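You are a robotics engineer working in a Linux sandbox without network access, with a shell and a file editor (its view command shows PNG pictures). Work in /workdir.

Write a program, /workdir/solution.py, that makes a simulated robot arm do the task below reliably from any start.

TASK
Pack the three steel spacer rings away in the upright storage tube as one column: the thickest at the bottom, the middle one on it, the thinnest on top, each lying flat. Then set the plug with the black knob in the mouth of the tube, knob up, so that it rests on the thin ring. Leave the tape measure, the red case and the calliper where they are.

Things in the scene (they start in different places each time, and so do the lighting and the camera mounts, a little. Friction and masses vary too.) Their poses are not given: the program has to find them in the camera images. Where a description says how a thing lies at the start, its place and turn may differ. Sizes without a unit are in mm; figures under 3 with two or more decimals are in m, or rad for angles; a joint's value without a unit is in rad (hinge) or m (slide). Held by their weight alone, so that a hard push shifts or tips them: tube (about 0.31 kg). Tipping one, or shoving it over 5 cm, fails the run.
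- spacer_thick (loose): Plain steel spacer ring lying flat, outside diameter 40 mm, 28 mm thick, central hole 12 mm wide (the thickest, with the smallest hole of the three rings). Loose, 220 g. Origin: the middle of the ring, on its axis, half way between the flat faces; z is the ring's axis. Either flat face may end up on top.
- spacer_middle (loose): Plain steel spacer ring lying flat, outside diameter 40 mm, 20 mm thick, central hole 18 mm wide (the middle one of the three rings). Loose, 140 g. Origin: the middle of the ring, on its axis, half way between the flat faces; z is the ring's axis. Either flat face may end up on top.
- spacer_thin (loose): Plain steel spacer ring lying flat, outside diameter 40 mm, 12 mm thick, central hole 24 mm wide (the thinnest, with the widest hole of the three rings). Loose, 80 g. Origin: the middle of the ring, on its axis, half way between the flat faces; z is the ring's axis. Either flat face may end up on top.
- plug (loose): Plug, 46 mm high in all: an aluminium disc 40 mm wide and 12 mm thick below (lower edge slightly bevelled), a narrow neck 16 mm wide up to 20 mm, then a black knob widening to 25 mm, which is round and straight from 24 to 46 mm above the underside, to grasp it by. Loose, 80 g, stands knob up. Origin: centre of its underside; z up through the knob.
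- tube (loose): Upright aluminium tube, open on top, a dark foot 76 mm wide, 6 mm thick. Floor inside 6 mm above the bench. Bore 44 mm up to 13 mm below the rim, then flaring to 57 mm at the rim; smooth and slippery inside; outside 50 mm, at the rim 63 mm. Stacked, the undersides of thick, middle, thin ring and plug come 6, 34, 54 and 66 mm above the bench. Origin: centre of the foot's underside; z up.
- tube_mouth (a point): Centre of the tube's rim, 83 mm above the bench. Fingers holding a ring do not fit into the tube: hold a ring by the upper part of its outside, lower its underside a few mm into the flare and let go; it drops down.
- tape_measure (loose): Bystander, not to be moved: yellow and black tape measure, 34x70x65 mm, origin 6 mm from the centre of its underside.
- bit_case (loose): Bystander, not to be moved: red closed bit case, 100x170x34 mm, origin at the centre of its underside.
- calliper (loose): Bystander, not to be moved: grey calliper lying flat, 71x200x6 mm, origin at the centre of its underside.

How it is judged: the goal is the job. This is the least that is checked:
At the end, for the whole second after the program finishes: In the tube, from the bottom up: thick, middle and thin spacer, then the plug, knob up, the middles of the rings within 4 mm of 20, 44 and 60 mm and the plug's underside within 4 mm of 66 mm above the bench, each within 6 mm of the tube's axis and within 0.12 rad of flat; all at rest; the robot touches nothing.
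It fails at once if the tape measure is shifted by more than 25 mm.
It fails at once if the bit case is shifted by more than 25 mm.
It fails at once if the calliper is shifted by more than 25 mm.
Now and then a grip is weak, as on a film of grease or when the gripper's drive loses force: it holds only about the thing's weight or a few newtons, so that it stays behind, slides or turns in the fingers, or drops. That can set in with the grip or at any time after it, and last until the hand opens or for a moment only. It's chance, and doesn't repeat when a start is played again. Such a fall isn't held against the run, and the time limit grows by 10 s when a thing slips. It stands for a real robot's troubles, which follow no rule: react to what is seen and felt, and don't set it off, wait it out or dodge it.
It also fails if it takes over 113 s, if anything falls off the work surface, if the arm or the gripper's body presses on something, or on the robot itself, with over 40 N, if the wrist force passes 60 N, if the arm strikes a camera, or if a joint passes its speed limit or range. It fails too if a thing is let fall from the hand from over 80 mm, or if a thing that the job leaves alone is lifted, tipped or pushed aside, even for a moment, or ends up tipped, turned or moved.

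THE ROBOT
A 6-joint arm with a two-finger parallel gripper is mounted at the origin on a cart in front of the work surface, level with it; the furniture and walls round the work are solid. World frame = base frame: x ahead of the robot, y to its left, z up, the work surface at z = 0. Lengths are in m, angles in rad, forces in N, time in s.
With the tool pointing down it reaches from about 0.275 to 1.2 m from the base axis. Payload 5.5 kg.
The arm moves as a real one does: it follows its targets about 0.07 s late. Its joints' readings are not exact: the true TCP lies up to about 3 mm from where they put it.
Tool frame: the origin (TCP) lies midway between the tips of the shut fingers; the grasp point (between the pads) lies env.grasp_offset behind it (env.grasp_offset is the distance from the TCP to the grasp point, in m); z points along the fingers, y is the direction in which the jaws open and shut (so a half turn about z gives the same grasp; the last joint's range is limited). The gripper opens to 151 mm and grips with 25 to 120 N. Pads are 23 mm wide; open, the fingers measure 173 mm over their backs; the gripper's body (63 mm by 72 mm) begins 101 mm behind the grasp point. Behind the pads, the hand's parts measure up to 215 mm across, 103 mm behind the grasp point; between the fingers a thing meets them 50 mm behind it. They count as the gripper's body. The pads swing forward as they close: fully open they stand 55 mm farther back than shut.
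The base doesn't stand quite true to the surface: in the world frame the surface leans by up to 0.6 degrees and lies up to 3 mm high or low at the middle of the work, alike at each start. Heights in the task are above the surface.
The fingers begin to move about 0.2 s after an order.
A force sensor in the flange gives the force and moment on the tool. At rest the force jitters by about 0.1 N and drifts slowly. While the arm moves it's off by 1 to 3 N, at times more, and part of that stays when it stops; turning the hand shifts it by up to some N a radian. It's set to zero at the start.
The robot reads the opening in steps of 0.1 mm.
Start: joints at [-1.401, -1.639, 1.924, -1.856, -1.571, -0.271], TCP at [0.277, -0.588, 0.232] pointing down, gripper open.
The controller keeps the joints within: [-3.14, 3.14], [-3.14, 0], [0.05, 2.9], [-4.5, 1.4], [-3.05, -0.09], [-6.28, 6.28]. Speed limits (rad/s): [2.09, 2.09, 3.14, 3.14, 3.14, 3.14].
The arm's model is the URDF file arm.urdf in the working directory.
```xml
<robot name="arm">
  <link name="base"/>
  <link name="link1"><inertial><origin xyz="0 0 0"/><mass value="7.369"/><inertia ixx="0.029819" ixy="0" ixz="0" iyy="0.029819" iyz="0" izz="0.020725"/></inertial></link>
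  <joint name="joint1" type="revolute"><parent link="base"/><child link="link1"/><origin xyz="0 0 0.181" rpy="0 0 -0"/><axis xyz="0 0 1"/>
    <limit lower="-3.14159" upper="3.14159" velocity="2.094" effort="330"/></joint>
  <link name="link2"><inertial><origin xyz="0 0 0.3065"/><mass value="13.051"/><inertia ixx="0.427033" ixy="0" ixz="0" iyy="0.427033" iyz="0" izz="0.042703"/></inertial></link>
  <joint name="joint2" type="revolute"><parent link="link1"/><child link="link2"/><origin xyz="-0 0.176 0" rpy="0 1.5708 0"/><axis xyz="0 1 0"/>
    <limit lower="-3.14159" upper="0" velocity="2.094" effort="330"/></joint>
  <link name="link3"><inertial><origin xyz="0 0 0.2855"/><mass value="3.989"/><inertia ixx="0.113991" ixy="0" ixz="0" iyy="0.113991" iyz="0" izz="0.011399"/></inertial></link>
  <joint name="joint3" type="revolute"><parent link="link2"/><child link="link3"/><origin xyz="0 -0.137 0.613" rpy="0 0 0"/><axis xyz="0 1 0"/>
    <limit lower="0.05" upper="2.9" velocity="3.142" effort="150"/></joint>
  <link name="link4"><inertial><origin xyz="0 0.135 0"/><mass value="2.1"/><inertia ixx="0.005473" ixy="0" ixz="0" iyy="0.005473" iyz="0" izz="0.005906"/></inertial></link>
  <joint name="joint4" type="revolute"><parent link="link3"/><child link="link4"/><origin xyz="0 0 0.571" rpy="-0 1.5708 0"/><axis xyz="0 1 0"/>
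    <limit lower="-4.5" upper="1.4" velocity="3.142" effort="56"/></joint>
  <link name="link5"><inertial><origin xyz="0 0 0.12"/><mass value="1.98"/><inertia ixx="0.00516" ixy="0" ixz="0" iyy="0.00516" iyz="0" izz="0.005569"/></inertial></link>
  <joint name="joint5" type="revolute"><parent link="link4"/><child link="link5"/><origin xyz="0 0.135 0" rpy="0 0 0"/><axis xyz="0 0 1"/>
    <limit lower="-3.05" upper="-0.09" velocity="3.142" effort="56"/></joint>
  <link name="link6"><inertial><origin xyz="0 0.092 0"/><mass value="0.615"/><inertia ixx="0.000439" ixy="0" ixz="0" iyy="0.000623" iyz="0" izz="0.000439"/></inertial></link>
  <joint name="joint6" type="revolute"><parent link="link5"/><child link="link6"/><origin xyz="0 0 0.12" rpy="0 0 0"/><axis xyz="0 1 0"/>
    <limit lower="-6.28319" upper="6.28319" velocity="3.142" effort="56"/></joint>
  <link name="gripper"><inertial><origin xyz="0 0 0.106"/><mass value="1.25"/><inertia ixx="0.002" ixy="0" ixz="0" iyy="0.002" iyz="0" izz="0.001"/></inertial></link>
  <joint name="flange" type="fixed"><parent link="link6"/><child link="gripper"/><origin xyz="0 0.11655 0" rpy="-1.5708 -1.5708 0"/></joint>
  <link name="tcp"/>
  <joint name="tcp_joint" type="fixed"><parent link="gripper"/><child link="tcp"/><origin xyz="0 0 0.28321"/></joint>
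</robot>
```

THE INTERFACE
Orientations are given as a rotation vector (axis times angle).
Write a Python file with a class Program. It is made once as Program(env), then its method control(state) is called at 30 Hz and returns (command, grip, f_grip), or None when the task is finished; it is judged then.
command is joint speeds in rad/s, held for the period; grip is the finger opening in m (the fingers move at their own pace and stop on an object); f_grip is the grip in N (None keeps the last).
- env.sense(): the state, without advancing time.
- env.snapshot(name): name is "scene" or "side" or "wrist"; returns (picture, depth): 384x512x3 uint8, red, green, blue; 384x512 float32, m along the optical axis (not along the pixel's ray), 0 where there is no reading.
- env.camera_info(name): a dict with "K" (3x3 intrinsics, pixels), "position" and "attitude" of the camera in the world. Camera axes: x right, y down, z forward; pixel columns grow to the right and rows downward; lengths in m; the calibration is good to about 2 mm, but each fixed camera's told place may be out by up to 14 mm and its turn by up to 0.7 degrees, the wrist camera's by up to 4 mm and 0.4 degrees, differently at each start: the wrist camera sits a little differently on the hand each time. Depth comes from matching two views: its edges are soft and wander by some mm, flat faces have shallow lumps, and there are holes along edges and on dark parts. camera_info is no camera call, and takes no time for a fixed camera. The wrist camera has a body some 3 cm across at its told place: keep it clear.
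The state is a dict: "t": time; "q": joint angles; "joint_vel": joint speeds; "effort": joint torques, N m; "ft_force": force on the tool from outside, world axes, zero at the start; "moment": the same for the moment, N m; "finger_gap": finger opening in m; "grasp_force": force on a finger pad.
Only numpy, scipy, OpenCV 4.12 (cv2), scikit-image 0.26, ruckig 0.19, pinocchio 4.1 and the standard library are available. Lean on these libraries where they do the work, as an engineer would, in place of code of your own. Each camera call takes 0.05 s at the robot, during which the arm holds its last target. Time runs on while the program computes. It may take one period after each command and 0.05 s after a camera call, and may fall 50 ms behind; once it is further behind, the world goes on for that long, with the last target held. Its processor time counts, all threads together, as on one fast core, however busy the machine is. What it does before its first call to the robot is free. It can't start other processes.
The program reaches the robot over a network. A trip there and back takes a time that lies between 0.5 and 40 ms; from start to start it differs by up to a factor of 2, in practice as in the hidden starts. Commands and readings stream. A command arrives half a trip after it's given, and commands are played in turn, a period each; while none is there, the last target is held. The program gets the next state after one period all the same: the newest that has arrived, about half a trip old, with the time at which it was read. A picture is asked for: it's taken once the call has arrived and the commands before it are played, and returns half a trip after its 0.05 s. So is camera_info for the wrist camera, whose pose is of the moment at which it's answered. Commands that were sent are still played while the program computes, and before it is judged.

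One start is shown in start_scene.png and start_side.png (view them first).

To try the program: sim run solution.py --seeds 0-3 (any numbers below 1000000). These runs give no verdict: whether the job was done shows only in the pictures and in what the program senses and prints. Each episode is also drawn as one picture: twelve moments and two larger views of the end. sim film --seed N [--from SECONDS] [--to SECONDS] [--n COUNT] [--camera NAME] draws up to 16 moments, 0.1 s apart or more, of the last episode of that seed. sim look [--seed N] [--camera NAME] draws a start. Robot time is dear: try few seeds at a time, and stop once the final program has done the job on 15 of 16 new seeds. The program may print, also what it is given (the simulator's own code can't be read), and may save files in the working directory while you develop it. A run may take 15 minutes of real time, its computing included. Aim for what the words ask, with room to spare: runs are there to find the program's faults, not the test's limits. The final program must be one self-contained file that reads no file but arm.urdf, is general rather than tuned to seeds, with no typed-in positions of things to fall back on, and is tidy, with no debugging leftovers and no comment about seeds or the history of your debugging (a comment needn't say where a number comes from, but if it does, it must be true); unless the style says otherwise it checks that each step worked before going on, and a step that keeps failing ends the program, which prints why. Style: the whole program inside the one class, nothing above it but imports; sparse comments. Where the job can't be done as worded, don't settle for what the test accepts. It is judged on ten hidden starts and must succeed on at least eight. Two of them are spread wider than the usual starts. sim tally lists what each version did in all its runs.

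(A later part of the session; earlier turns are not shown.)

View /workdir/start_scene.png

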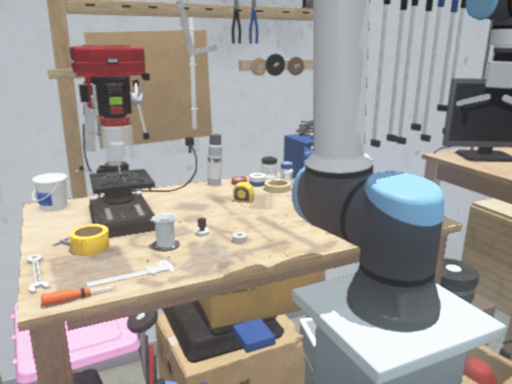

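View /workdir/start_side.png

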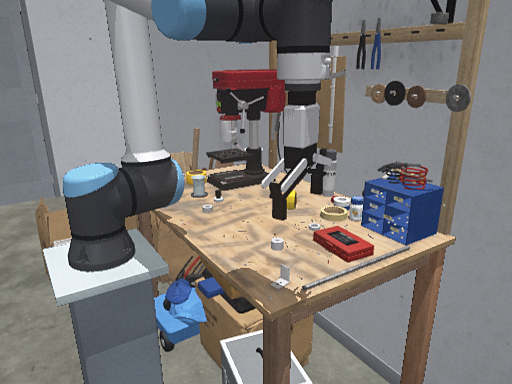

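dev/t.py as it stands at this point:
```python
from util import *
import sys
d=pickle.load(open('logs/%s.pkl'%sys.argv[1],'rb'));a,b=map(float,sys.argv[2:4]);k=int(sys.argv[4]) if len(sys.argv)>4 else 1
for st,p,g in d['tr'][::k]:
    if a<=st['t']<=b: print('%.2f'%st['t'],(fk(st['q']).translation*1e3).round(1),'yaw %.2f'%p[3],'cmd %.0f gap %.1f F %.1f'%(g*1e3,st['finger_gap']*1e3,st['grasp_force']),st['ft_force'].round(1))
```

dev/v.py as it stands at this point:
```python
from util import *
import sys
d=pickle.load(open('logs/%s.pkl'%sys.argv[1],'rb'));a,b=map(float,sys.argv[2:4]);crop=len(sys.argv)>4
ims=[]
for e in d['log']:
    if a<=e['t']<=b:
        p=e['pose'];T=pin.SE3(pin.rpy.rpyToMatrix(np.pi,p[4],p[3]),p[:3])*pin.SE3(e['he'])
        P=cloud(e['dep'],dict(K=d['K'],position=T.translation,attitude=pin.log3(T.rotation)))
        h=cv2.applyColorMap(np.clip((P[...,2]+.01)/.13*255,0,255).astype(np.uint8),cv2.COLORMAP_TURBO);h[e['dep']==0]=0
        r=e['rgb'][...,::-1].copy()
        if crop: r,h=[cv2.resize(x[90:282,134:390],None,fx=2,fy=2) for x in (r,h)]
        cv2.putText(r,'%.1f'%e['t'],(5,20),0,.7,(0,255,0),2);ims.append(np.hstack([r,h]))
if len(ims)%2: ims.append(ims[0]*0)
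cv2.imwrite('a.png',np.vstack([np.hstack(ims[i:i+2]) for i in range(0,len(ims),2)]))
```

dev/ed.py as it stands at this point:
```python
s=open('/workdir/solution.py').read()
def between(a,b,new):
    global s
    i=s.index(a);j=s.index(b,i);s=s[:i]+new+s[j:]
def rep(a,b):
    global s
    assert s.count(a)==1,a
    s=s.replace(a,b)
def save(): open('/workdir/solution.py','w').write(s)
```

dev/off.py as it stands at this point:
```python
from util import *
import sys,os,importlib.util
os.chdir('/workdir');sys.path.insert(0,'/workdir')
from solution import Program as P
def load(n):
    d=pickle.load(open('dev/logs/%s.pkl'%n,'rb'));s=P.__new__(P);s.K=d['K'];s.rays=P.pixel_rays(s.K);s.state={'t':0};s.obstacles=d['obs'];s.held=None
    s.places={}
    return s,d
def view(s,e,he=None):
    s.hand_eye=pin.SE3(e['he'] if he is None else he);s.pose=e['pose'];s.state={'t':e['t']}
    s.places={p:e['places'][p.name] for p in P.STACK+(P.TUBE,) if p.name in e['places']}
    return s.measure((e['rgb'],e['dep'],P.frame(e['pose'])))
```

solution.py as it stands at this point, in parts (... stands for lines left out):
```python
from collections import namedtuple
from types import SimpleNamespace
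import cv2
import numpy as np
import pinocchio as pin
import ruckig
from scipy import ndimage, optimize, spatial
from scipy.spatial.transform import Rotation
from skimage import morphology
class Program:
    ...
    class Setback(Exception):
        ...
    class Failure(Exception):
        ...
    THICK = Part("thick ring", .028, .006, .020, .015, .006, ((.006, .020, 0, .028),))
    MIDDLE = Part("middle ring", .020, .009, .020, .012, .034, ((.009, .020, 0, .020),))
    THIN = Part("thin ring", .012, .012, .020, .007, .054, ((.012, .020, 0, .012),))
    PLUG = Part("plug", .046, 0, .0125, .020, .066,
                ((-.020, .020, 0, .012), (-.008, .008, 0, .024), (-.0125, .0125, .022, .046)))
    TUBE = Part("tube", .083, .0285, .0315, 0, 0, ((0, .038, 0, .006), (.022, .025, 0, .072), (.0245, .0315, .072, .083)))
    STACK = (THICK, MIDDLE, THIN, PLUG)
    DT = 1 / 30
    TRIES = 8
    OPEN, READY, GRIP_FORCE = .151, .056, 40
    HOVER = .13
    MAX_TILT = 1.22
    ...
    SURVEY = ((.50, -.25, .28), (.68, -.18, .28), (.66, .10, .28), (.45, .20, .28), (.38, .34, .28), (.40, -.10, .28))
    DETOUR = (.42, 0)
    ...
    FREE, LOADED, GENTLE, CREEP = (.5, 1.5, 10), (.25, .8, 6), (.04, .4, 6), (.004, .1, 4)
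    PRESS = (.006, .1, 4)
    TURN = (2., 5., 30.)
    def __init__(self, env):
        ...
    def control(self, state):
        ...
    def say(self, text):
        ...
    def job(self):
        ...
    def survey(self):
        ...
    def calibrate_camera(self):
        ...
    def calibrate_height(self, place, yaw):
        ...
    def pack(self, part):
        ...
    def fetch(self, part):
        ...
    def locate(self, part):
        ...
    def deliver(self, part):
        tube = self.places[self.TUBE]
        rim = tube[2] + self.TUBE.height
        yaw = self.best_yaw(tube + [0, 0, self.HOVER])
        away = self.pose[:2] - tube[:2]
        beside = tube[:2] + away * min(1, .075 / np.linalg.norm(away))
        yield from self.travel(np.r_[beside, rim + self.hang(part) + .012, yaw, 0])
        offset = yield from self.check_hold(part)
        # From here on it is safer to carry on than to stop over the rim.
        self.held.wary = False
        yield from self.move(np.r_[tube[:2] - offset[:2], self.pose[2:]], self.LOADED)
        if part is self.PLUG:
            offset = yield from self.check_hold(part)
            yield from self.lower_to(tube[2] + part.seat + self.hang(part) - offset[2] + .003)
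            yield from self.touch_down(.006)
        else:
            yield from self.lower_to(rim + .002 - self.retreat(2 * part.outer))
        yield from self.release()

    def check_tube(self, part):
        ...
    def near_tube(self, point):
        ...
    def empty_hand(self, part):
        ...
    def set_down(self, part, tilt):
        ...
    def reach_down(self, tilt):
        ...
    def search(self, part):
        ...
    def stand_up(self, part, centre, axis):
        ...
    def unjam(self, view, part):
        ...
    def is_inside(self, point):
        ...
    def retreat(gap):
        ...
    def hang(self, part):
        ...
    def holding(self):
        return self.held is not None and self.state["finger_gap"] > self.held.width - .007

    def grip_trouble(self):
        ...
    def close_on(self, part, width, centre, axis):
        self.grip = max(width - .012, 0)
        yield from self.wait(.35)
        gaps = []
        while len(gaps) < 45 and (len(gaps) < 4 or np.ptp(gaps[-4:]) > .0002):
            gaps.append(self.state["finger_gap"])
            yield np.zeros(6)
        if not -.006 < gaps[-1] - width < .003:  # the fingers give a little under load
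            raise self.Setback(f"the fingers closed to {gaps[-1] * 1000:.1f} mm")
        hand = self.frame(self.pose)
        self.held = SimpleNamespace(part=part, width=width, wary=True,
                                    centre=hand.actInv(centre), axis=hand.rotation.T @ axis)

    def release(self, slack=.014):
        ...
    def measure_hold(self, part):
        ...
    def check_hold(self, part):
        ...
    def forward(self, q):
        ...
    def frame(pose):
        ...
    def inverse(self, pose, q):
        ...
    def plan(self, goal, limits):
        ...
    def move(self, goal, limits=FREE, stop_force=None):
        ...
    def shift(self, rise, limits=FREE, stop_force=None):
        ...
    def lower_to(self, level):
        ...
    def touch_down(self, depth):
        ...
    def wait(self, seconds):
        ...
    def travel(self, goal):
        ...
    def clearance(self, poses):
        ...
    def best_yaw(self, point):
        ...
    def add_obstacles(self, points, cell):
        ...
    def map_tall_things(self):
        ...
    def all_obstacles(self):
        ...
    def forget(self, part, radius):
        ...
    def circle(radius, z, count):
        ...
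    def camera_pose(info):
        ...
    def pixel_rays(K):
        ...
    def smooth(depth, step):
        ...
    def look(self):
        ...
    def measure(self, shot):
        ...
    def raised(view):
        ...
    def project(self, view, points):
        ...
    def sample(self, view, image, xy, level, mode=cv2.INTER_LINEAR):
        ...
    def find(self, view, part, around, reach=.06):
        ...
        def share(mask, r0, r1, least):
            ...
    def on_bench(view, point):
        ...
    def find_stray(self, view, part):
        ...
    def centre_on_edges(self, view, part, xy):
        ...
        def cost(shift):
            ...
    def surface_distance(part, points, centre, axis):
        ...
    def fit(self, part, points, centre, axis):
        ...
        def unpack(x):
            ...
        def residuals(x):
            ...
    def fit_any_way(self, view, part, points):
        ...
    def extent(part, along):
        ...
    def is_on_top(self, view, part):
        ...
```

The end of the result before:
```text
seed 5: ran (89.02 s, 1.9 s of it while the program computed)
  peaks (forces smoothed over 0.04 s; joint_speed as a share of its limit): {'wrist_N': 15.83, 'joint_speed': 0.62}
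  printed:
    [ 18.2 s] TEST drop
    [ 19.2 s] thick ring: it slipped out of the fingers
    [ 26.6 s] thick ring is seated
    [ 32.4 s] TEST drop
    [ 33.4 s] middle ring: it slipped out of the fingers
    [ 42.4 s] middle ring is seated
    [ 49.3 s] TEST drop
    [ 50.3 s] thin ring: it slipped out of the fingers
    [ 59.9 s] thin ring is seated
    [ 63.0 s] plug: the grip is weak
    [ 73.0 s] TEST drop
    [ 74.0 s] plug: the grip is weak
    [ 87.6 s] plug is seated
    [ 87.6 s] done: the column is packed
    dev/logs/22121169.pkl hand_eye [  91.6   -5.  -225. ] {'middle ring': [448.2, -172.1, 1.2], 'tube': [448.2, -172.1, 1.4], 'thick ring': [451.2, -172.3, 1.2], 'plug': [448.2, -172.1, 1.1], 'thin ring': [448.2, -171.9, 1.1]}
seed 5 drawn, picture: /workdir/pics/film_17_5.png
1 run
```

```bash
cd /workdir/dev; python3 t.py 22121169 72.8 79 5;  python3 v.py 22121169 73 88 c
```

View /workdir/dev/a.png

```text
72.81 [ 482.4 -162.7  121.3] yaw 1.31 cmd 13 gap 22.0 F 40.1 [-0.8 -5.4 -0.9]
72.97 [ 465.5 -167.3  121.3] yaw 1.31 cmd 13 gap 22.0 F 40.1 [-1.3 -5.7 -1. ]
73.14 [ 463.5 -167.9  121.4] yaw 1.31 cmd 31 gap 22.0 F 40.1 [ 0.4 -4.9 -0.9]
73.31 [ 463.6 -167.9  121.4] yaw 1.31 cmd 13 gap 30.6 F 0.0 [ 0.6 -4.8  0. ]
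73.47 [ 463.8 -168.1  121.7] yaw 1.31 cmd 13 gap 20.7 F 40.7 [-0.4 -5.   4.7]
73.64 [ 463.9 -168.1  121.7] yaw 1.31 cmd 13 gap 20.7 F 40.7 [-0.4 -4.8  4.3]
73.81 [ 463.7 -167.9  121.5] yaw 1.31 cmd 13 gap 24.4 F 3.2 [ 0.6 -5.1  0.3]
73.97 [ 462.9 -168.1  121.4] yaw 1.31 cmd 13 gap 24.4 F 2.9 [ 0.3 -4.9 -0.4]
74.14 [ 462.2 -168.2  121.6] yaw 1.31 cmd 13 gap 24.4 F 2.6 [ 0.4 -4.7 -0.8]
74.31 [ 462.  -168.1  128.2] yaw 1.31 cmd 13 gap 20.0 F 43.0 [ 0.3 -5.2 -1.7]
74.47 [ 462.4 -168.3  139.7] yaw 1.31 cmd 13 gap 20.0 F 43.0 [-0.2 -5.2 -0.3]
74.64 [ 462.3 -168.   141.5] yaw 1.31 cmd 13 gap 20.0 F 43.0 [-0.1 -5.5 -1.2]
74.81 [ 461.9 -159.   141.4] yaw 1.31 cmd 13 gap 20.0 F 43.0 [-0.1 -6.6 -0.6]
74.97 [ 461.  -132.1  141.3] yaw 1.31 cmd 13 gap 20.0 F 43.0 [ 0.1 -4.7 -1.3]
75.14 [ 460.1 -106.8  141.3] yaw 1.31 cmd 13 gap 20.0 F 43.0 [ 0.2 -3.2 -1.3]
75.31 [459.9 -99.9 141.3] yaw 1.31 cmd 13 gap 20.0 F 43.0 [-0.1 -4.6 -0.9]
75.47 [ 460.1 -100.1  138.7] yaw 1.31 cmd 13 gap 20.0 F 43.0 [-0.  -4.2  0.1]
75.64 [ 460.  -100.   126.8] yaw 1.31 cmd 13 gap 20.0 F 43.0 [ 0.5 -3.7 -1.2]
75.81 [459.8 -99.8 121.2] yaw 1.31 cmd 13 gap 20.0 F 43.0 [-0.1 -4.9 -0.7]
76.19 [ 459.9 -100.   121.3] yaw 1.31 cmd 13 gap 20.0 F 43.0 [ 0.2 -4.7 -0.5]
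76.36 [ 460.2 -100.1  118.3] yaw 1.31 cmd 13 gap 20.0 F 43.0 [-0.1 -5.   0.1]
76.53 [ 460.3 -100.2   98.2] yaw 1.31 cmd 13 gap 20.0 F 43.0 [-0.  -4.3  0.1]
76.69 [459.9 -99.9  67.6] yaw 1.31 cmd 13 gap 20.0 F 43.0 [ 0.4 -5.5 -1.6]
76.86 [459.6 -99.7  49.7] yaw 1.31 cmd 13 gap 20.0 F 43.0 [ 0.2 -4.9 -1.4]
77.03 [459.8 -99.9  47.9] yaw 1.31 cmd 13 gap 20.0 F 43.0 [ 0.3 -4.9 -0.6]
77.19 [ 460.  -100.    47.9] yaw 1.31 cmd 13 gap 20.0 F 43.0 [ 0.3 -4.7 -0.7]
77.36 [ 459.9 -100.    47.2] yaw 1.31 cmd 13 gap 20.0 F 43.0 [ 0.1 -4.8 -0.7]
77.53 [ 459.9 -100.    46.5] yaw 1.31 cmd 13 gap 20.0 F 43.0 [ 0.5 -4.6 -0.8]
77.69 [ 459.9 -100.    45.9] yaw 1.31 cmd 13 gap 20.0 F 43.0 [ 0.2 -4.4 -1. ]
77.86 [ 459.9 -100.    45.2] yaw 1.31 cmd 13 gap 20.0 F 43.0 [ 0.5 -4.8 -0.7]
78.03 [ 459.9 -100.    44.5] yaw 1.31 cmd 13 gap 20.0 F 43.0 [ 0.3 -4.4 -0.5]
78.19 [ 459.9 -100.    43.9] yaw 1.31 cmd 13 gap 20.0 F 43.0 [ 0.4 -4.6 -0.6]
78.36 [ 459.9 -100.    43.2] yaw 1.31 cmd 13 gap 20.0 F 43.0 [ 0.2 -4.9  0. ]
78.53 [ 459.9 -100.    42.6] yaw 1.31 cmd 13 gap 20.0 F 43.2 [ 0.2 -4.5  1.2]
78.69 [ 460.2 -100.1   42.4] yaw 1.31 cmd 13 gap 20.0 F 43.4 [-0.5 -4.2  2.4]
78.86 [ 460.  -100.    42.8] yaw 1.31 cmd 39 gap 20.0 F 43.0 [ 0.1 -4.8 -0.5]
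```

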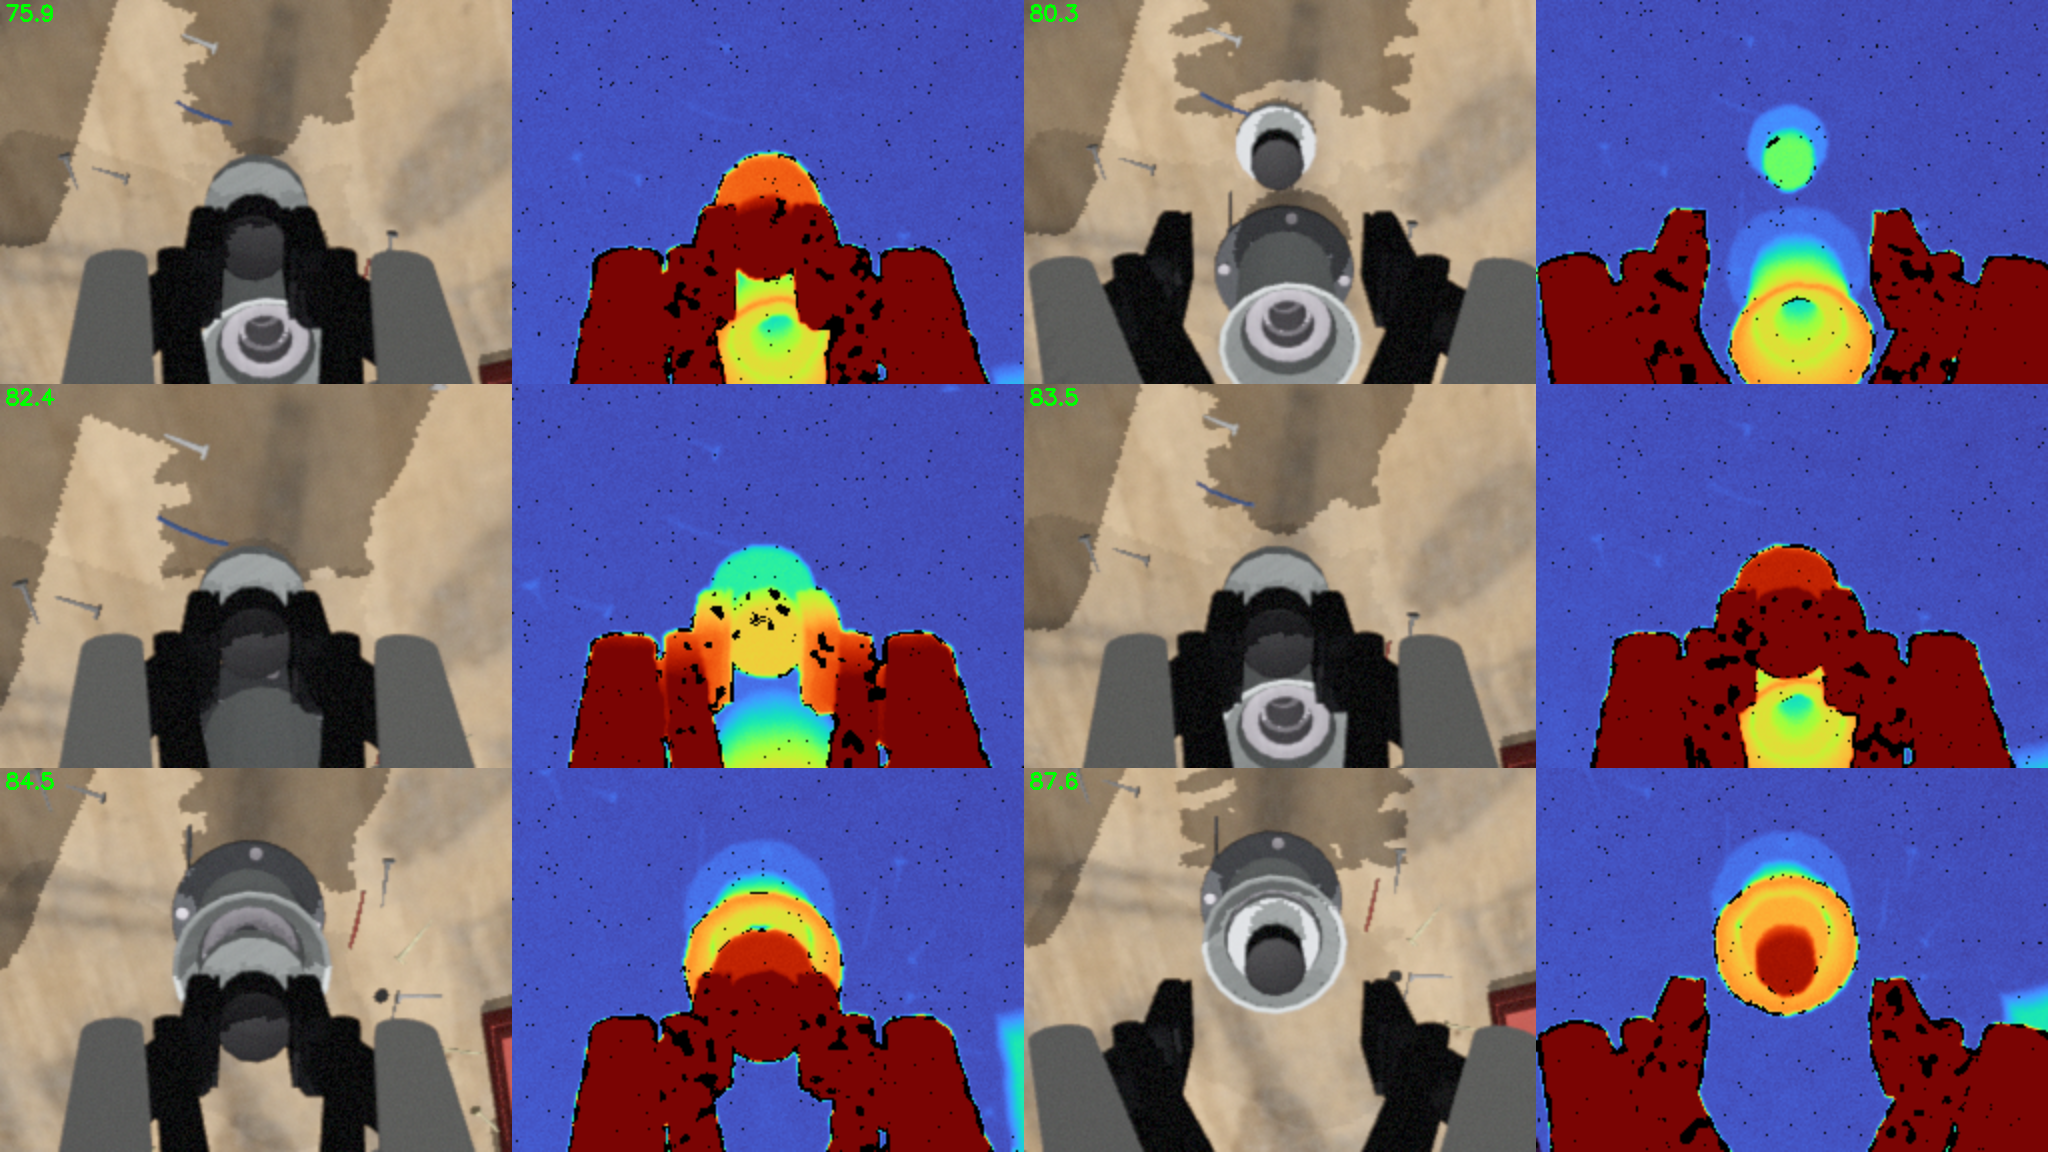

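```bash
cd /workdir/dev; python3 - <<'E'
import ed
from ed import *
ed.s=''.join(l for l in ed.s.splitlines(True) if 'DBG' not in l)
rep("self.held.width - .007","self.held.width - .01")
rep("max(width - .012, 0)","max(width - .014, 0)")
rep("rim + self.hang(part) + .012, yaw","rim + self.hang(part) + part.bite + .003, yaw")
save()
E
cat > g.py <<'E'
from off import *
s,d=load('22121169');view(s,d['log'][-1]);s.places[P.TUBE]=np.array([0.,0,-1]);s.grip=.056
print(len(s.obstacles))
ys=np.arange(.45,-.46,-.05)
for name,z in(('hover',.13),('grasp',.01)):
  print(name,' '.join('%4.2f'%y for y in ys))
  for x in np.arange(.8,.27,-.05):
    print('%.2f '%x,' '.join('%4.0f'%(1e3*max(s.clearance([np.r_[x,y,z,a,0]]) for a in np.radians(range(-180,180,45)))) for y in ys))
s.grip=.151
S=[np.r_[p,0,0] for p in P.SURVEY]
print([round(s.clearance(np.linspace(a,b,10)),3) for a,b in zip(S,S[1:])])
o=s.obstacles;img=np.zeros((600,700,3),np.uint8);o=o[np.argsort(o[:,2])]
for p in o: cv2.circle(img,(int((.7-p[1])*500),int((1.15-p[0])*500)),1,cv2.applyColorMap(np.uint8([[np.clip(p[2]/.6*255+20,0,255)]]),cv2.COLORMAP_TURBO)[0,0].tolist(),-1)
cv2.imwrite('dev/a.png',img)
E
python3 g.py; cat ../solution.py
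```

View /workdir/dev/a.png

```text
10714
hover 0.45 0.40 0.35 0.30 0.25 0.20 0.15 0.10 0.05 0.00 -0.05 -0.10 -0.15 -0.20 -0.25 -0.30 -0.35 -0.40 -0.45
0.80   -19  -36  -53  -37   13   50   50   50   50   50   50   50   50   46   18    5   -2   -2   21
0.75   -11  -38  -55  -32   13   50   50   50   50   50   50   50   50   50   49   41   41   41   49
0.70   -34  -37  -56  -25   22   50   50   50   50   50   50   50   50   50   50   50   50   50   50
0.65   -58  -59  -59  -21   25   50   50   50   50   50   50   50   50   50   50   50   50   50   50
0.60   -36  -38  -34  -14   29   50   50   50   50   50   50   50   50   50   50   50   50   50   50
0.55    12   12   12   21   50   50   50   50   50   50   50   50   50   50   50   50   50   50   50
0.50    50   50   50   50   50   50   50   50   50   50   50   50   50   50   50   50   50   50   50
0.45    50   50   50   50   50   50   50   50   50   50   50   50   50   50   50   50   50   50   50
0.40    50   50   50   50   50   50   50   50   50   50   50   50   50   50   50   50   50   50   50
0.35    50   50   50   50   50   50   50   50   50   50   50   50   50   50   50   50   50   50   50
0.30    50   50   50   50   50   50   50   50   50   50   50   50   50   50   50   50   50   50   50
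grasp 0.45 0.40 0.35 0.30 0.25 0.20 0.15 0.10 0.05 0.00 -0.05 -0.10 -0.15 -0.20 -0.25 -0.30 -0.35 -0.40 -0.45
0.80   -30  -54  -49  -22   20   50   32    3  -12    2   38  -10   -3  -11  -17  -20  -22  -20   -6
0.75   -31  -48  -49  -14   20   50   50   23   10   25   39   11   -5   14   23   30   22   22    4
0.70   -40  -53  -56  -15   28   50   50   50   50   50   50   46   45   50   34   34   35   31    9
0.65   -59  -54  -41  -12   28   50   50   50   50   50   50   50   50   40   -7  -12  -12  -12    8
0.60   -36  -34  -27  -10   15   48   50   50   50   50   50   50   50   39   -8  -11  -11  -12    8
0.55     8    7    7    6    8   43   50   50   50   50   50   50   50   40   -5   -9  -11   -9    7
0.50    43   43   42   24   25   50   50   50   50   50   50   50   50   50   39   36   36   31    8
0.45    50   50   50   50   50   50   50   50   50   50   50   50   50   50   50   50   50   35    8
0.40    50   50   50   50   50   50   50   50   50   50   50   50   50   50   50   50   38    8    8
0.35    50   50   50   50   50   50   50   50   50   50   50   50   50   50   50   50   38   12   13
0.30    50   50   50   50   50   50   50   50   50   50   50   50   50   50   50   50   50   50   50
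[0.05, 0.05, 0.05, 0.05, 0.05]
from collections import namedtuple
from types import SimpleNamespace

import cv2
import numpy as np
import pinocchio as pin
import ruckig
from scipy import ndimage, optimize, spatial
from scipy.spatial.transform import Rotation
from skimage import morphology


class Program:
    """Packs three rings and a plug into a tube, guided by the wrist camera.

    Steps are generators that yield joint speeds. A hand pose is (x, y, z, yaw, tilt),
    where tilt turns the hand about the axis along which the jaws open.
    """

    class Setback(Exception):
        """A step went wrong and may be tried again."""

    class Failure(Exception):
        """The job cannot go on."""

    # inner and outer are radii of the top face, bite is how far down the pads reach,
    # seat is the underside's height when packed, body lists (r0, r1, z0, z1) sections.
    Part = namedtuple("Part", "name height inner outer bite seat body")
    THICK = Part("thick ring", .028, .006, .020, .015, .006, ((.006, .020, 0, .028),))
    MIDDLE = Part("middle ring", .020, .009, .020, .012, .034, ((.009, .020, 0, .020),))
    THIN = Part("thin ring", .012, .012, .020, .007, .054, ((.012, .020, 0, .012),))
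    PLUG = Part("plug", .046, 0, .0125, .020, .066,
                ((-.020, .020, 0, .012), (-.008, .008, 0, .024), (-.0125, .0125, .022, .046)))
    TUBE = Part("tube", .083, .0285, .0315, 0, 0, ((0, .038, 0, .006), (.022, .025, 0, .072), (.0245, .0315, .072, .083)))
    STACK = (THICK, MIDDLE, THIN, PLUG)

    DT = 1 / 30
    TRIES = 8
    OPEN, READY, GRIP_FORCE = .151, .056, 40
    HOVER = .13
    MAX_TILT = 1.22
    # Viewpoints that cover the bench between them, and a waypoint over its open front.
    SURVEY = ((.50, -.25, .28), (.68, -.18, .28), (.66, .10, .28), (.45, .20, .28), (.38, .34, .28), (.40, -.10, .28))
    DETOUR = (.42, 0)
    # Speed, acceleration and jerk.
    FREE, LOADED, GENTLE, CREEP = (.5, 1.5, 10), (.25, .8, 6), (.04, .4, 6), (.004, .1, 4)
    PRESS = (.006, .1, 4)
    TURN = (2., 5., 30.)

    def __init__(self, env):
        self.env = env
        self.model = pin.buildModelFromUrdf("arm.urdf")
        self.data = self.model.createData()
        self.tcp = self.model.getFrameId("tcp")
        self.state = env.sense()
        self.q = np.array(self.state["q"])
        hand = self.forward(self.q)
        self.pose = np.r_[hand.translation, np.arctan2(hand.rotation[1, 0], hand.rotation[0, 0]), 0]
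        info = env.camera_info("wrist")
        self.K = info["K"]
        self.hand_eye = hand.inverse() * self.camera_pose(info)
        self.rays = self.pixel_rays(self.K)
        self.grip = self.OPEN
        self.held = None
        self.height_known = False
        self.places = {}
        # The robot's own column is the first obstacle.
        self.obstacles = np.vstack([self.circle(.19, z, 80) for z in np.arange(.1, .4, .03)])
        self.steps = self.job()

    def control(self, state):
        self.state = state
        try:
            return next(self.steps), self.grip, self.GRIP_FORCE
        except StopIteration:
            self.say("done: the column is packed")
        except self.Failure as why:
            self.say(f"giving up: {why}")
        return None

    def say(self, text):
        print(f"[{self.state['t']:5.1f} s] {text}")

    # ---- The job

    def job(self):
        self.map_tall_things()
        views = yield from self.survey()
        yield from self.calibrate_camera()
        for view in views:
            view = self.measure(view.shot)
            self.add_obstacles(view.points[self.raised(view)], .006)
        self.forget(self.TUBE, .045)
        for part in self.STACK:
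            yield from self.pack(part)

    def survey(self):
        views, scores = [], {}
        for spot in self.SURVEY:
            yield from self.move(np.r_[spot, 0, 0])
            view = yield from self.look()
            views.append(view)
            for part in self.STACK + (self.TUBE,):
                place, score = self.find(view, part, spot, .45)
                if place is not None and score > scores.get(part, 0):
                    self.places[part], scores[part] = place, score
            missing = [part.name for part in self.STACK + (self.TUBE,) if part not in scores]
            if len(views) >= 4 and not missing:
                return views
        raise self.Failure("cannot find the " + ", ".join(missing))

    def calibrate_camera(self):
        """Sees the tube before and after a half turn of the hand; the truth lies midway."""
        self.grip = self.READY
        tube = self.places[self.TUBE]
        above = tube + [0, 0, self.HOVER]
        sweeps = [np.linspace(yaw, yaw + turn, 7)
                  for yaw in np.radians(range(-90, 91, 30)) for turn in (np.pi, -np.pi)]
        sweep = max(sweeps, key=lambda yaws: min(
            self.clearance([np.r_[above, yaw, 0] for yaw in yaws]), .04) - .002 * np.abs(yaws[[0, -1]]).sum())
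        views = []
        for yaw in sweep[[0, -1]]:
            yield from self.move(np.r_[above, yaw, 0])
            views.append((yield from self.look()))
        hand = self.frame(self.pose).rotation
        first, second = (view.normal for view in views)
        self.hand_eye.rotation = pin.exp3(hand.T @ np.cross(second, first) / 2) @ self.hand_eye.rotation
        first, second = (self.find(self.measure(view.shot), self.TUBE, tube)[0] for view in views)
        if first is None or second is None or np.linalg.norm(first - second) > .025:
            raise self.Failure("the views of the tube do not agree")
        self.hand_eye.translation = self.hand_eye.translation + hand.T @ (first - second) / 2
        self.places[self.TUBE] = (first + second) / 2

    def calibrate_height(self, place, yaw):
        """Feels the bench with the fingertips to fix the camera's height on the hand."""
        level = place[2] - self.retreat(self.grip)
        yield from self.move(np.r_[place[:2], level + .006, yaw, 0])
        touched = yield from self.touch_down(.012)
        if touched is None:
            raise self.Setback("did not feel the bench")
        error = touched - level
        self.hand_eye.translation = self.hand_eye.translation - [0, 0, error]
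        self.places = {part: spot + [0, 0, error] for part, spot in self.places.items()}
        self.obstacles[:, 2] += error
        self.height_known = True

    def pack(self, part):
        self.forget(part, .028)
        for _ in range(self.TRIES):
            try:
                if self.near_tube(self.places[part]) and (yield from self.check_tube(part)):
                    break
                yield from self.fetch(part)
                yield from self.deliver(part)
                if (yield from self.check_tube(part)):
                    break
            except self.Setback as why:
                self.say(f"{part.name}: {why}")
                yield from self.empty_hand(part)
        else:
            raise self.Failure(f"the {part.name} is not in the tube after {self.TRIES} tries")
        self.say(f"{part.name} is seated")

    def fetch(self, part):
        yield from self.locate(part)
        if not self.height_known:
            yield from self.calibrate_height(self.places[part], self.pose[3])
        grasp = np.r_[self.places[part] + [0, 0, self.hang(part)], self.pose[3], 0]
        if self.clearance([grasp]) < -.002:
            raise self.Setback("no room for the fingers")
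        yield from self.move(grasp)
        yield from self.close_on(part, 2 * part.outer, self.places[part] + [0, 0, part.height / 2], [0, 0, 1])
        yield from self.shift(.025, self.LOADED)
        yield from self.check_hold(part)

    def locate(self, part):
        """Ends over the upright part, turned for the grasp, with its place freshly measured."""
        for _ in range(5):
            self.grip = self.READY
            place = self.places[part]
            yaw = self.best_yaw(place + [0, 0, self.hang(part)])
            yield from self.travel(np.r_[place + [0, 0, self.HOVER], yaw, 0])
            view = yield from self.look()
            seen, _ = self.find(view, part, place)
            if seen is not None:
                self.places[part] = seen
                if np.linalg.norm(seen - place) < .008:
                    return
                continue
            stray = self.find_stray(view, part)
            if stray is None:
                yield from self.search(part)
            elif np.linalg.norm(stray[0][:2] - place[:2]) > .02:
                self.places[part] = np.r_[stray[0][:2], place[2]]
            elif not (yield from self.stand_up(part, *stray)):
                raise self.Failure(f"the {part.name} lies where the fingers cannot get at it")
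        raise self.Setback("no steady view of it")

    def deliver(self, part):
        tube = self.places[self.TUBE]
        rim = tube[2] + self.TUBE.height
        yaw = self.best_yaw(tube + [0, 0, self.HOVER])
        away = self.pose[:2] - tube[:2]
        beside = tube[:2] + away * min(1, .075 / np.linalg.norm(away))
        yield from self.travel(np.r_[beside, rim + self.hang(part) + part.bite + .003, yaw, 0])
        offset = yield from self.check_hold(part)
        # From here on it is safer to carry on than to stop over the rim.
        self.held.wary = False
        yield from self.move(np.r_[tube[:2] - offset[:2], self.pose[2:]], self.LOADED)
        if part is self.PLUG:
            offset = yield from self.check_hold(part)
            yield from self.lower_to(tube[2] + part.seat + self.hang(part) - offset[2] + .003)
            yield from self.touch_down(.006)
        else:
            yield from self.lower_to(rim + .002 - self.retreat(2 * part.outer))
        yield from self.release()

    def check_tube(self, part):
        """True if the part is seated, False if it is not in the tube."""
        self.grip = self.READY
        tube = self.places[self.TUBE]
        above = tube + [0, 0, self.HOVER + (.02 if part is self.PLUG else 0)]
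        yield from self.travel(np.r_[above, self.best_yaw(above), 0])
        index = self.STACK.index(part)
        for _ in range(3):
            view = yield from self.look()
            seen, _ = self.find(view, self.TUBE, tube)
            if seen is not None:
                self.places[self.TUBE] = seen
            if self.is_on_top(view, part):
                return True
            if self.is_on_top(view, self.STACK[index - 1] if index else None):
                return False
        yield from self.unjam(view, part)
        raise self.Setback("it lay askew in the tube")

    def near_tube(self, point):
        return np.linalg.norm(point[:2] - self.places[self.TUBE][:2]) < .055

    # ---- Recovery

    def empty_hand(self, part):
        try:
            if self.holding():
                yield from self.set_down(part, 0)
        except self.Setback as why:
            self.say(f"{part.name}: {why}")
        if self.held:
            self.places[part] = np.r_[self.pose[:2], self.places[part][2]]
        self.held = None
        self.grip = self.READY
        yield from self.wait(.4)

    def set_down(self, part, tilt):
        """Puts the held part on a free patch of bench, leaning the hand to the open right side if asked."""
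        self.held.wary = False
        bench = self.places[part][2]
        grid = np.mgrid[.34:.67:.02, -.3:.31:.02].reshape(2, -1).T
        spots = np.vstack([self.pose[:2], grid[np.linalg.norm(grid - self.pose[:2], axis=1).argsort()]])
        free = spatial.KDTree(self.all_obstacles()[:, :2]).query(spots)[0] > (.06 if tilt else .034)
        level = bench + self.reach_down(tilt) + .004
        options = (np.r_[xy, level, yaw, -tilt] for xy in spots[free]
                   for yaw in (np.radians([90, 70]) if tilt else [self.pose[3]]))
        choice = next((pose for pose in options if self.clearance([pose]) > .01), None)
        if choice is None:
            raise self.Failure(f"no room to put the {part.name} down")
        spot, yaw = choice[:2], choice[3]
        yield from self.travel(np.r_[spot, self.pose[2], yaw, 0])
        high = np.r_[spot, self.HOVER, yaw, 0]
        if tilt:
            yield from self.move(high, self.LOADED)
            yield from self.move(high - [0, 0, 0, 0, tilt], self.LOADED)
        else:
            yield from self.measure_hold(part)
        level = bench + self.reach_down(tilt)
        yield from self.shift(min(level + .005 - self.pose[2], 0), self.LOADED)
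        yield from self.touch_down(.009)
        yield from self.release(.024 if tilt else .014)
< truncated lines 305-556 >
...t, max(lowest, .19) + .01, .02):
                route = np.array([self.pose] + via + [goal])
                route[:, 2] = level
                poses = np.vstack([np.linspace(a, b, 2 + int(np.abs((b - a) * [40, 40, 0, 4, 4]).max()))
                                   for a, b in zip(route, route[1:])])
                routes.append((self.clearance(poses), route))
                if routes[-1][0] > .014:
                    break
            if routes[-1][0] > .014:
                break
        room, route = max(routes, key=lambda option: option[0])
        if room <= 0:
            raise self.Failure(f"no free way to {np.round(goal[:3], 3)}")
        for pose in list(route) + [goal]:
            if np.abs(pose - self.pose).max() > 1e-4:
                yield from self.move(pose, limits)

    # ---- Obstacles

    def clearance(self, poses):
        """Least distance from the obstacles to the hand, modelled as boxes, over some poses."""
        gap = self.held.width if self.held else self.grip
        tip, half = -self.retreat(gap), gap / 2
        # Each box is (x0, x1, y0, y1, z0, z1) in the tool frame, mirrored in y.
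        boxes = [(-.012, .012, -1, half + .012, tip - .05, tip),
                 (-.012, .012, -1, half + .022, tip - .13, tip - .025),
                 (-.021, .021, half - .005, half + .04, tip - .09, tip - .042),
                 (-.021, .021, -1, half + .03, tip - .13, tip - .09),
                 (-.04, .04, -1, .04, -.28, -.12),
                 (-.06, .06, -1, .06, -.46, -.28),
                 (0, .115, -1, .025, -.25, -.2)]
        if self.held:
            boxes.append((-.021, .021, -1, .021, tip, self.reach_down(0)))
        low, high = np.array(boxes)[:, None, ::2], np.array(boxes)[:, None, 1::2]
        room, obstacles = .05, self.all_obstacles()
        for pose in poses:
            local = (obstacles - pose[:3]) @ self.frame(pose).rotation
            local[:, 1] = np.abs(local[:, 1])
            local = local[(np.abs(local[:, 0]) < .17) & (local[:, 1] < half + .09) & (local[:, 2] < .08)]
            if len(local):
                outside = np.maximum(low - local, local - high)
                distance = np.linalg.norm(np.maximum(outside, 0), axis=-1) + np.minimum(outside.max(-1), 0)
                room = min(room, distance.min())
        return room

    def best_yaw(self, point):
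        yaws = np.r_[self.pose[3], np.radians(range(-180, 181, 15))]
        return max(yaws, key=lambda yaw: min(self.clearance([np.r_[point, yaw, 0]]), .025)
                   - .002 * abs(yaw - self.pose[3]) - .001 * abs(yaw))

    def add_obstacles(self, points, cell):
        cells = np.round(points / cell).astype(int)
        _, first, count = np.unique(cells @ [1 << 24, 1 << 12, 1], return_index=True, return_counts=True)
        self.obstacles = np.vstack([self.obstacles, points[first[count > 1]]])

    def map_tall_things(self):
        for name in ("scene", "side"):
            _, depth = self.env.snapshot(name)
            info = self.env.camera_info(name)
            camera = self.camera_pose(info)
            points = (self.pixel_rays(info["K"]) * depth[..., None])[self.smooth(depth, .04)]
            points = points @ camera.rotation.T + camera.translation
            self.add_obstacles(points[((points > [.4, -.45, .15]) & (points < [1.1, .7, .8])).all(1)], .02)

    def all_obstacles(self):
        """The mapped points, and the tube where it stands now."""
        sections = ((.038, .006), (.025, .02), (.025, .04), (.025, .06), (.0315, .083))
        return np.vstack([self.obstacles] + [self.places[self.TUBE] + self.circle(r, z, 36) for r, z in sections])

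    def forget(self, part, radius):
        distance = np.linalg.norm(self.obstacles[:, :2] - self.places[part][:2], axis=1)
        self.obstacles = self.obstacles[(distance > radius) | (self.obstacles[:, 2] > part.height + .015)]

    @staticmethod
    def circle(radius, z, count):
        angles = np.linspace(0, 2 * np.pi, count, endpoint=False)
        return np.c_[radius * np.cos(angles), radius * np.sin(angles), np.full(count, z)]

    # ---- Vision

    @staticmethod
    def camera_pose(info):
        return pin.SE3(Rotation.from_rotvec(info["attitude"]).as_matrix(), np.array(info["position"]))

    @staticmethod
    def pixel_rays(K):
        row, column = np.mgrid[:384, :512]
        return (np.dstack([column, row, np.ones_like(row)]) @ np.linalg.inv(K).T).astype(np.float32)

    @staticmethod
    def smooth(depth, step):
        """Pixels that have a reading and are not on a depth edge."""
        kernel = np.ones((3, 3), np.uint8)
        nearest = cv2.erode(np.where(depth > 0, depth, np.float32(9)), kernel)
        return (depth > 0) & (cv2.dilate(depth, kernel) - nearest < step)

    def look(self):
        yield from self.wait(.17)
        return self.measure((*self.env.snapshot("wrist"), self.frame(self.pose)))

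    def measure(self, shot):
        """Turns a wrist picture into world points and heights above the bench."""
        picture, depth, hand = shot
        camera = hand * self.hand_eye
        points = (self.rays * depth[..., None]) @ camera.rotation.T + camera.translation
        sample = points[::5, ::5][depth[::5, ::5] > 0]
        terms, plane = np.c_[sample[:, :2], np.ones(len(sample))], np.zeros(3)
        for tolerance in (.015, .006, .003, .0015):
            flat = np.abs(sample[:, 2] - terms @ plane) < tolerance
            plane = np.linalg.lstsq(terms[flat], sample[flat, 2], rcond=None)[0]
        normal = np.r_[-plane[:2], 1]
        local = np.abs((points - hand.act(np.array([0, 0, -.1]))) @ hand.rotation)
        own = (depth > 0) & (local[..., 0] < .035) & (local[..., 1] < .12) & (local[..., 2] < .1)
        own = cv2.dilate(own.astype(np.uint8), np.ones((7, 7), np.uint8)) > 0
        height = np.where(depth > 0, points @ normal - plane[2], np.nan).astype(np.float32)
        return SimpleNamespace(shot=shot, picture=picture, camera=camera, points=points, height=height,
                               plane=plane, normal=normal, hand=own, smooth=self.smooth(depth, .01))

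    @staticmethod
    def raised(view):
        """Pixels of things that stand on the bench, without the depth camera's specks."""
        mask = morphology.remove_small_objects(~view.hand & (view.height > .0045), max_size=60)
        return mask & view.smooth

    def project(self, view, points):
        pixels = (points - view.camera.translation) @ (view.camera.rotation @ self.K.T)
        return (pixels[..., :2] / pixels[..., 2:]).astype(np.float32), pixels[..., 2]

    def sample(self, view, image, xy, level, mode=cv2.INTER_LINEAR):
        """The image's values at a grid of places that lie `level` above the bench."""
        pixels, _ = self.project(view, np.dstack([xy, xy @ view.plane[:2] + view.plane[2] + level]))
        return cv2.remap(image, pixels, None, mode, borderValue=(np.nan,) * 3)

    def find(self, view, part, around, reach=.06):
        """Matches the top face of an upright part; returns its place on the bench and a score."""
        cell = .002 if reach > .1 else .001
        span = np.arange(-reach - .04, reach + .04, cell)
        grid = np.dstack(np.meshgrid(span, span)) + around[:2]
        height = np.where(view.hand, np.float32(np.nan), view.height)
        rise = self.sample(view, height, grid, part.height, cv2.INTER_NEAREST) - part.height
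        valid = np.isfinite(rise).astype(np.float32)
        span = cell * np.arange(-round(.04 / cell), round(.04 / cell) + 1)
        radius = np.hypot(*np.meshgrid(span, span))

        def share(mask, r0, r1, least):
            kernel = ((radius >= r0) & (radius <= r1)).astype(np.float32)
            kernel /= kernel.sum()
            seen = cv2.filter2D(valid, -1, kernel)
            return cv2.filter2D(mask.astype(np.float32), -1, kernel) / np.maximum(seen, least)

        if part is self.TUBE:
            face = share(np.abs(rise + .004) < .009, .024, .030, .7)
            hole = share(rise > -.008, .014, .019, .3)
        elif part is self.PLUG:
            face = share(np.abs(rise) < .004, 0, part.outer - .002, .5)
            hole = 1 - np.minimum(1, 4 * share(np.abs(rise + .034) < .004, .016, .026, .5))
        else:
            face = share(np.abs(rise) < .0035, part.inner + .0015, part.outer - .0015, .85)
            hole = share(rise > -.003, 0, part.inner - .003, .5) / 2 + share(rise > .006, 0, part.outer, .5)
        score = face - hole - share(rise > -.004, part.outer + .004, part.outer + .008, .5)
        best = np.unravel_index(score.argmax(), score.shape)
        if score[best] < .7:
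            return None, 0
        return self.on_bench(view, self.centre_on_edges(view, part, grid[best])), score[best]

    @staticmethod
    def on_bench(view, point):
        return np.r_[point[:2], point[:2] @ view.plane[:2] + view.plane[2]]

    def find_stray(self, view, part):
        """Centre and axis of the part, lying any way, among the things that are not on the map."""
        new = self.raised(view) & (view.height < .1)
        new &= ((view.points[..., :2] > [.25, -.5]) & (view.points[..., :2] < [.85, .6])).all(-1)
        tube_radius = np.interp(view.height, [.009, .01, .06, .075], [.041, .028, .028, .036])
        new &= np.linalg.norm(view.points[..., :2] - self.places[self.TUBE][:2], axis=-1) > tube_radius
        mapped, known = np.zeros((600, 600)), self.obstacles
        np.maximum.at(mapped, tuple((known[:, :2] / .004 + 300).astype(int).T), known[:, 2])
        points = view.points[new]
        new[new] = points[:, 2] > ndimage.maximum_filter(mapped, 3)[tuple((points[:, :2] / .004 + 300).astype(int).T)] + .004
        labels = ndimage.label(ndimage.binary_dilation(new, iterations=3))[0] * new
        sizes = np.bincount(labels.ravel())
        for label in 1 + np.argsort(-sizes[1:])[:6]:
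            points = view.points[labels == label]
            area = np.sum((view.shot[1][labels == label] / self.K[0, 0]) ** 2)
            if area > 2.5e-4 and .025 < np.ptp(points, axis=0).max() < .075:
                centre, axis, score = self.fit_any_way(view, part, points)
                bottom = centre[2] - self.extent(part, -axis[2])
                if score > .75 and bottom > self.on_bench(view, centre)[2] - .004:
                    return centre, axis
        return None

    def centre_on_edges(self, view, part, xy):
        """Shifts the part's top edges and the near halves of its lower edges onto the picture's edges."""
        around = self.circle(1, 0, 72)
        near = around[around[:, :2] @ (view.camera.translation[:2] - xy) > 0]
        if part is self.TUBE:
            edges = [(around, part.inner, part.height), (around, part.outer, part.height)]
        elif part is self.PLUG:
            edges = [(around, part.outer, part.height), (near, part.outer, .024), (around, .02, .012), (near, .02, .001)]
        else:
            edges = [(around, part.inner, part.height), (around, part.outer, part.height), (near, part.outer, 0)]
        sides = np.array([np.vstack([arc * (radius + side) + [0, 0, z] for arc, radius, z in edges])
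                          for side in (-.0006, .0006)])
        picture = view.picture.astype(np.float32)

        def cost(shift):
            inside, outside = self.sample(view, picture, xy + shift + sides[..., :2], sides[..., 2])
            return -np.nansum(np.sqrt(np.linalg.norm(inside - outside, axis=-1)))

        coarse = optimize.brute(cost, [(-.004, .004)] * 2, Ns=9, finish=None)
        fine = optimize.brute(lambda shift: cost(coarse + shift), [(-.0006, .0006)] * 2, Ns=7, finish=None)
        return xy + coarse + fine

    @staticmethod
    def surface_distance(part, points, centre, axis):
        along = (points - centre) @ axis
        radial = np.linalg.norm(points - centre - along[:, None] * axis, axis=1)
        r0, r1, z0, z1 = np.array(part.body).T[..., None]
        along = along + part.height / 2
        dr, dz = np.maximum(r0 - radial, radial - r1), np.maximum(z0 - along, along - z1)
        return (np.hypot(np.maximum(dr, 0), np.maximum(dz, 0)) + np.minimum(np.maximum(dr, dz), 0)).min(0)

    def fit(self, part, points, centre, axis):
        """Fits the part's shape to points; returns centre, axis and the share of points on it."""
        points = points[::len(points) // 300 + 1]

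        def unpack(x):
            return centre + x[:3] * .001, pin.exp3(x[3:] * .05) @ np.array(axis, float)

        def residuals(x):
            return np.r_[self.surface_distance(part, points, *unpack(x)) * 1000, .02 * x]

        x = np.zeros(6)
        for scale in (4, 1):
            x = optimize.least_squares(residuals, x, loss="cauchy", f_scale=scale, max_nfev=20, ftol=2e-3).x
        return *unpack(x), np.mean(np.abs(residuals(x)[:-6]) < 1.5)

    def fit_any_way(self, view, part, points):
        """Fits from many starts. A fit scores by the points it explains and by not filling seen space."""
        low, high = np.percentile(points, [2, 98], axis=0)
        middle, top = (low + high)[:2] / 2, high[2]
        axes = np.vstack([[0, 0, 1], [0, 0, -1], self.circle(.707, .707, 4), self.circle(1, 0, 8)])
        fits = []
        for axis in axes:
            start = np.r_[middle, top - self.extent(part, axis[2])]
            centre, axis, share = self.fit(part, points, start, axis)
            turn = pin.Quaternion.FromTwoVectors(np.array([0., 0, 1]), axis).matrix()
            shell = np.vstack([self.circle(r - .002, z - part.height / 2, 16)
                               for _, r, z0, z1 in part.body for z in (z0 + .002, z1 - .002)])
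            pixels, distances = self.project(view, (shell @ turn.T + centre)[None])
            seen = cv2.remap(view.shot[1], pixels, None, cv2.INTER_NEAREST)
            fits.append((centre, axis, share - np.mean(seen > distances + .003)))
        return max(fits, key=lambda fit: fit[2])

    @staticmethod
    def extent(part, along):
        """How far the part reaches from its centre in a direction with cosine `along` to its axis."""
        across = np.sqrt(max(1 - along ** 2, 0))
        return max((z - part.height / 2) * along + r * across for _, r, *ends in part.body for z in ends)

    def is_on_top(self, view, part):
        """Whether the seated part (None: the tube's floor) is what shows inside the tube."""
        radial = np.linalg.norm(view.points[..., :2] - self.places[self.TUBE][:2], axis=-1)
        if part is None:
            faces = [(0, .017, self.THICK.seat)]
        elif part is self.PLUG:
            faces = [(0, .010, part.seat + part.height), (.015, .019, part.seat + part.body[0][3])]
        else:
            faces = [(part.inner + .002, .018, part.seat + part.height)]
        for r0, r1, level in faces:
            errors = view.height[view.smooth & ~view.hand & (radial >= r0) & (radial < r1)] - level
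            if len(errors) < 30 or np.mean(np.abs(errors) < .003) < .6:
                return False
        return True
```

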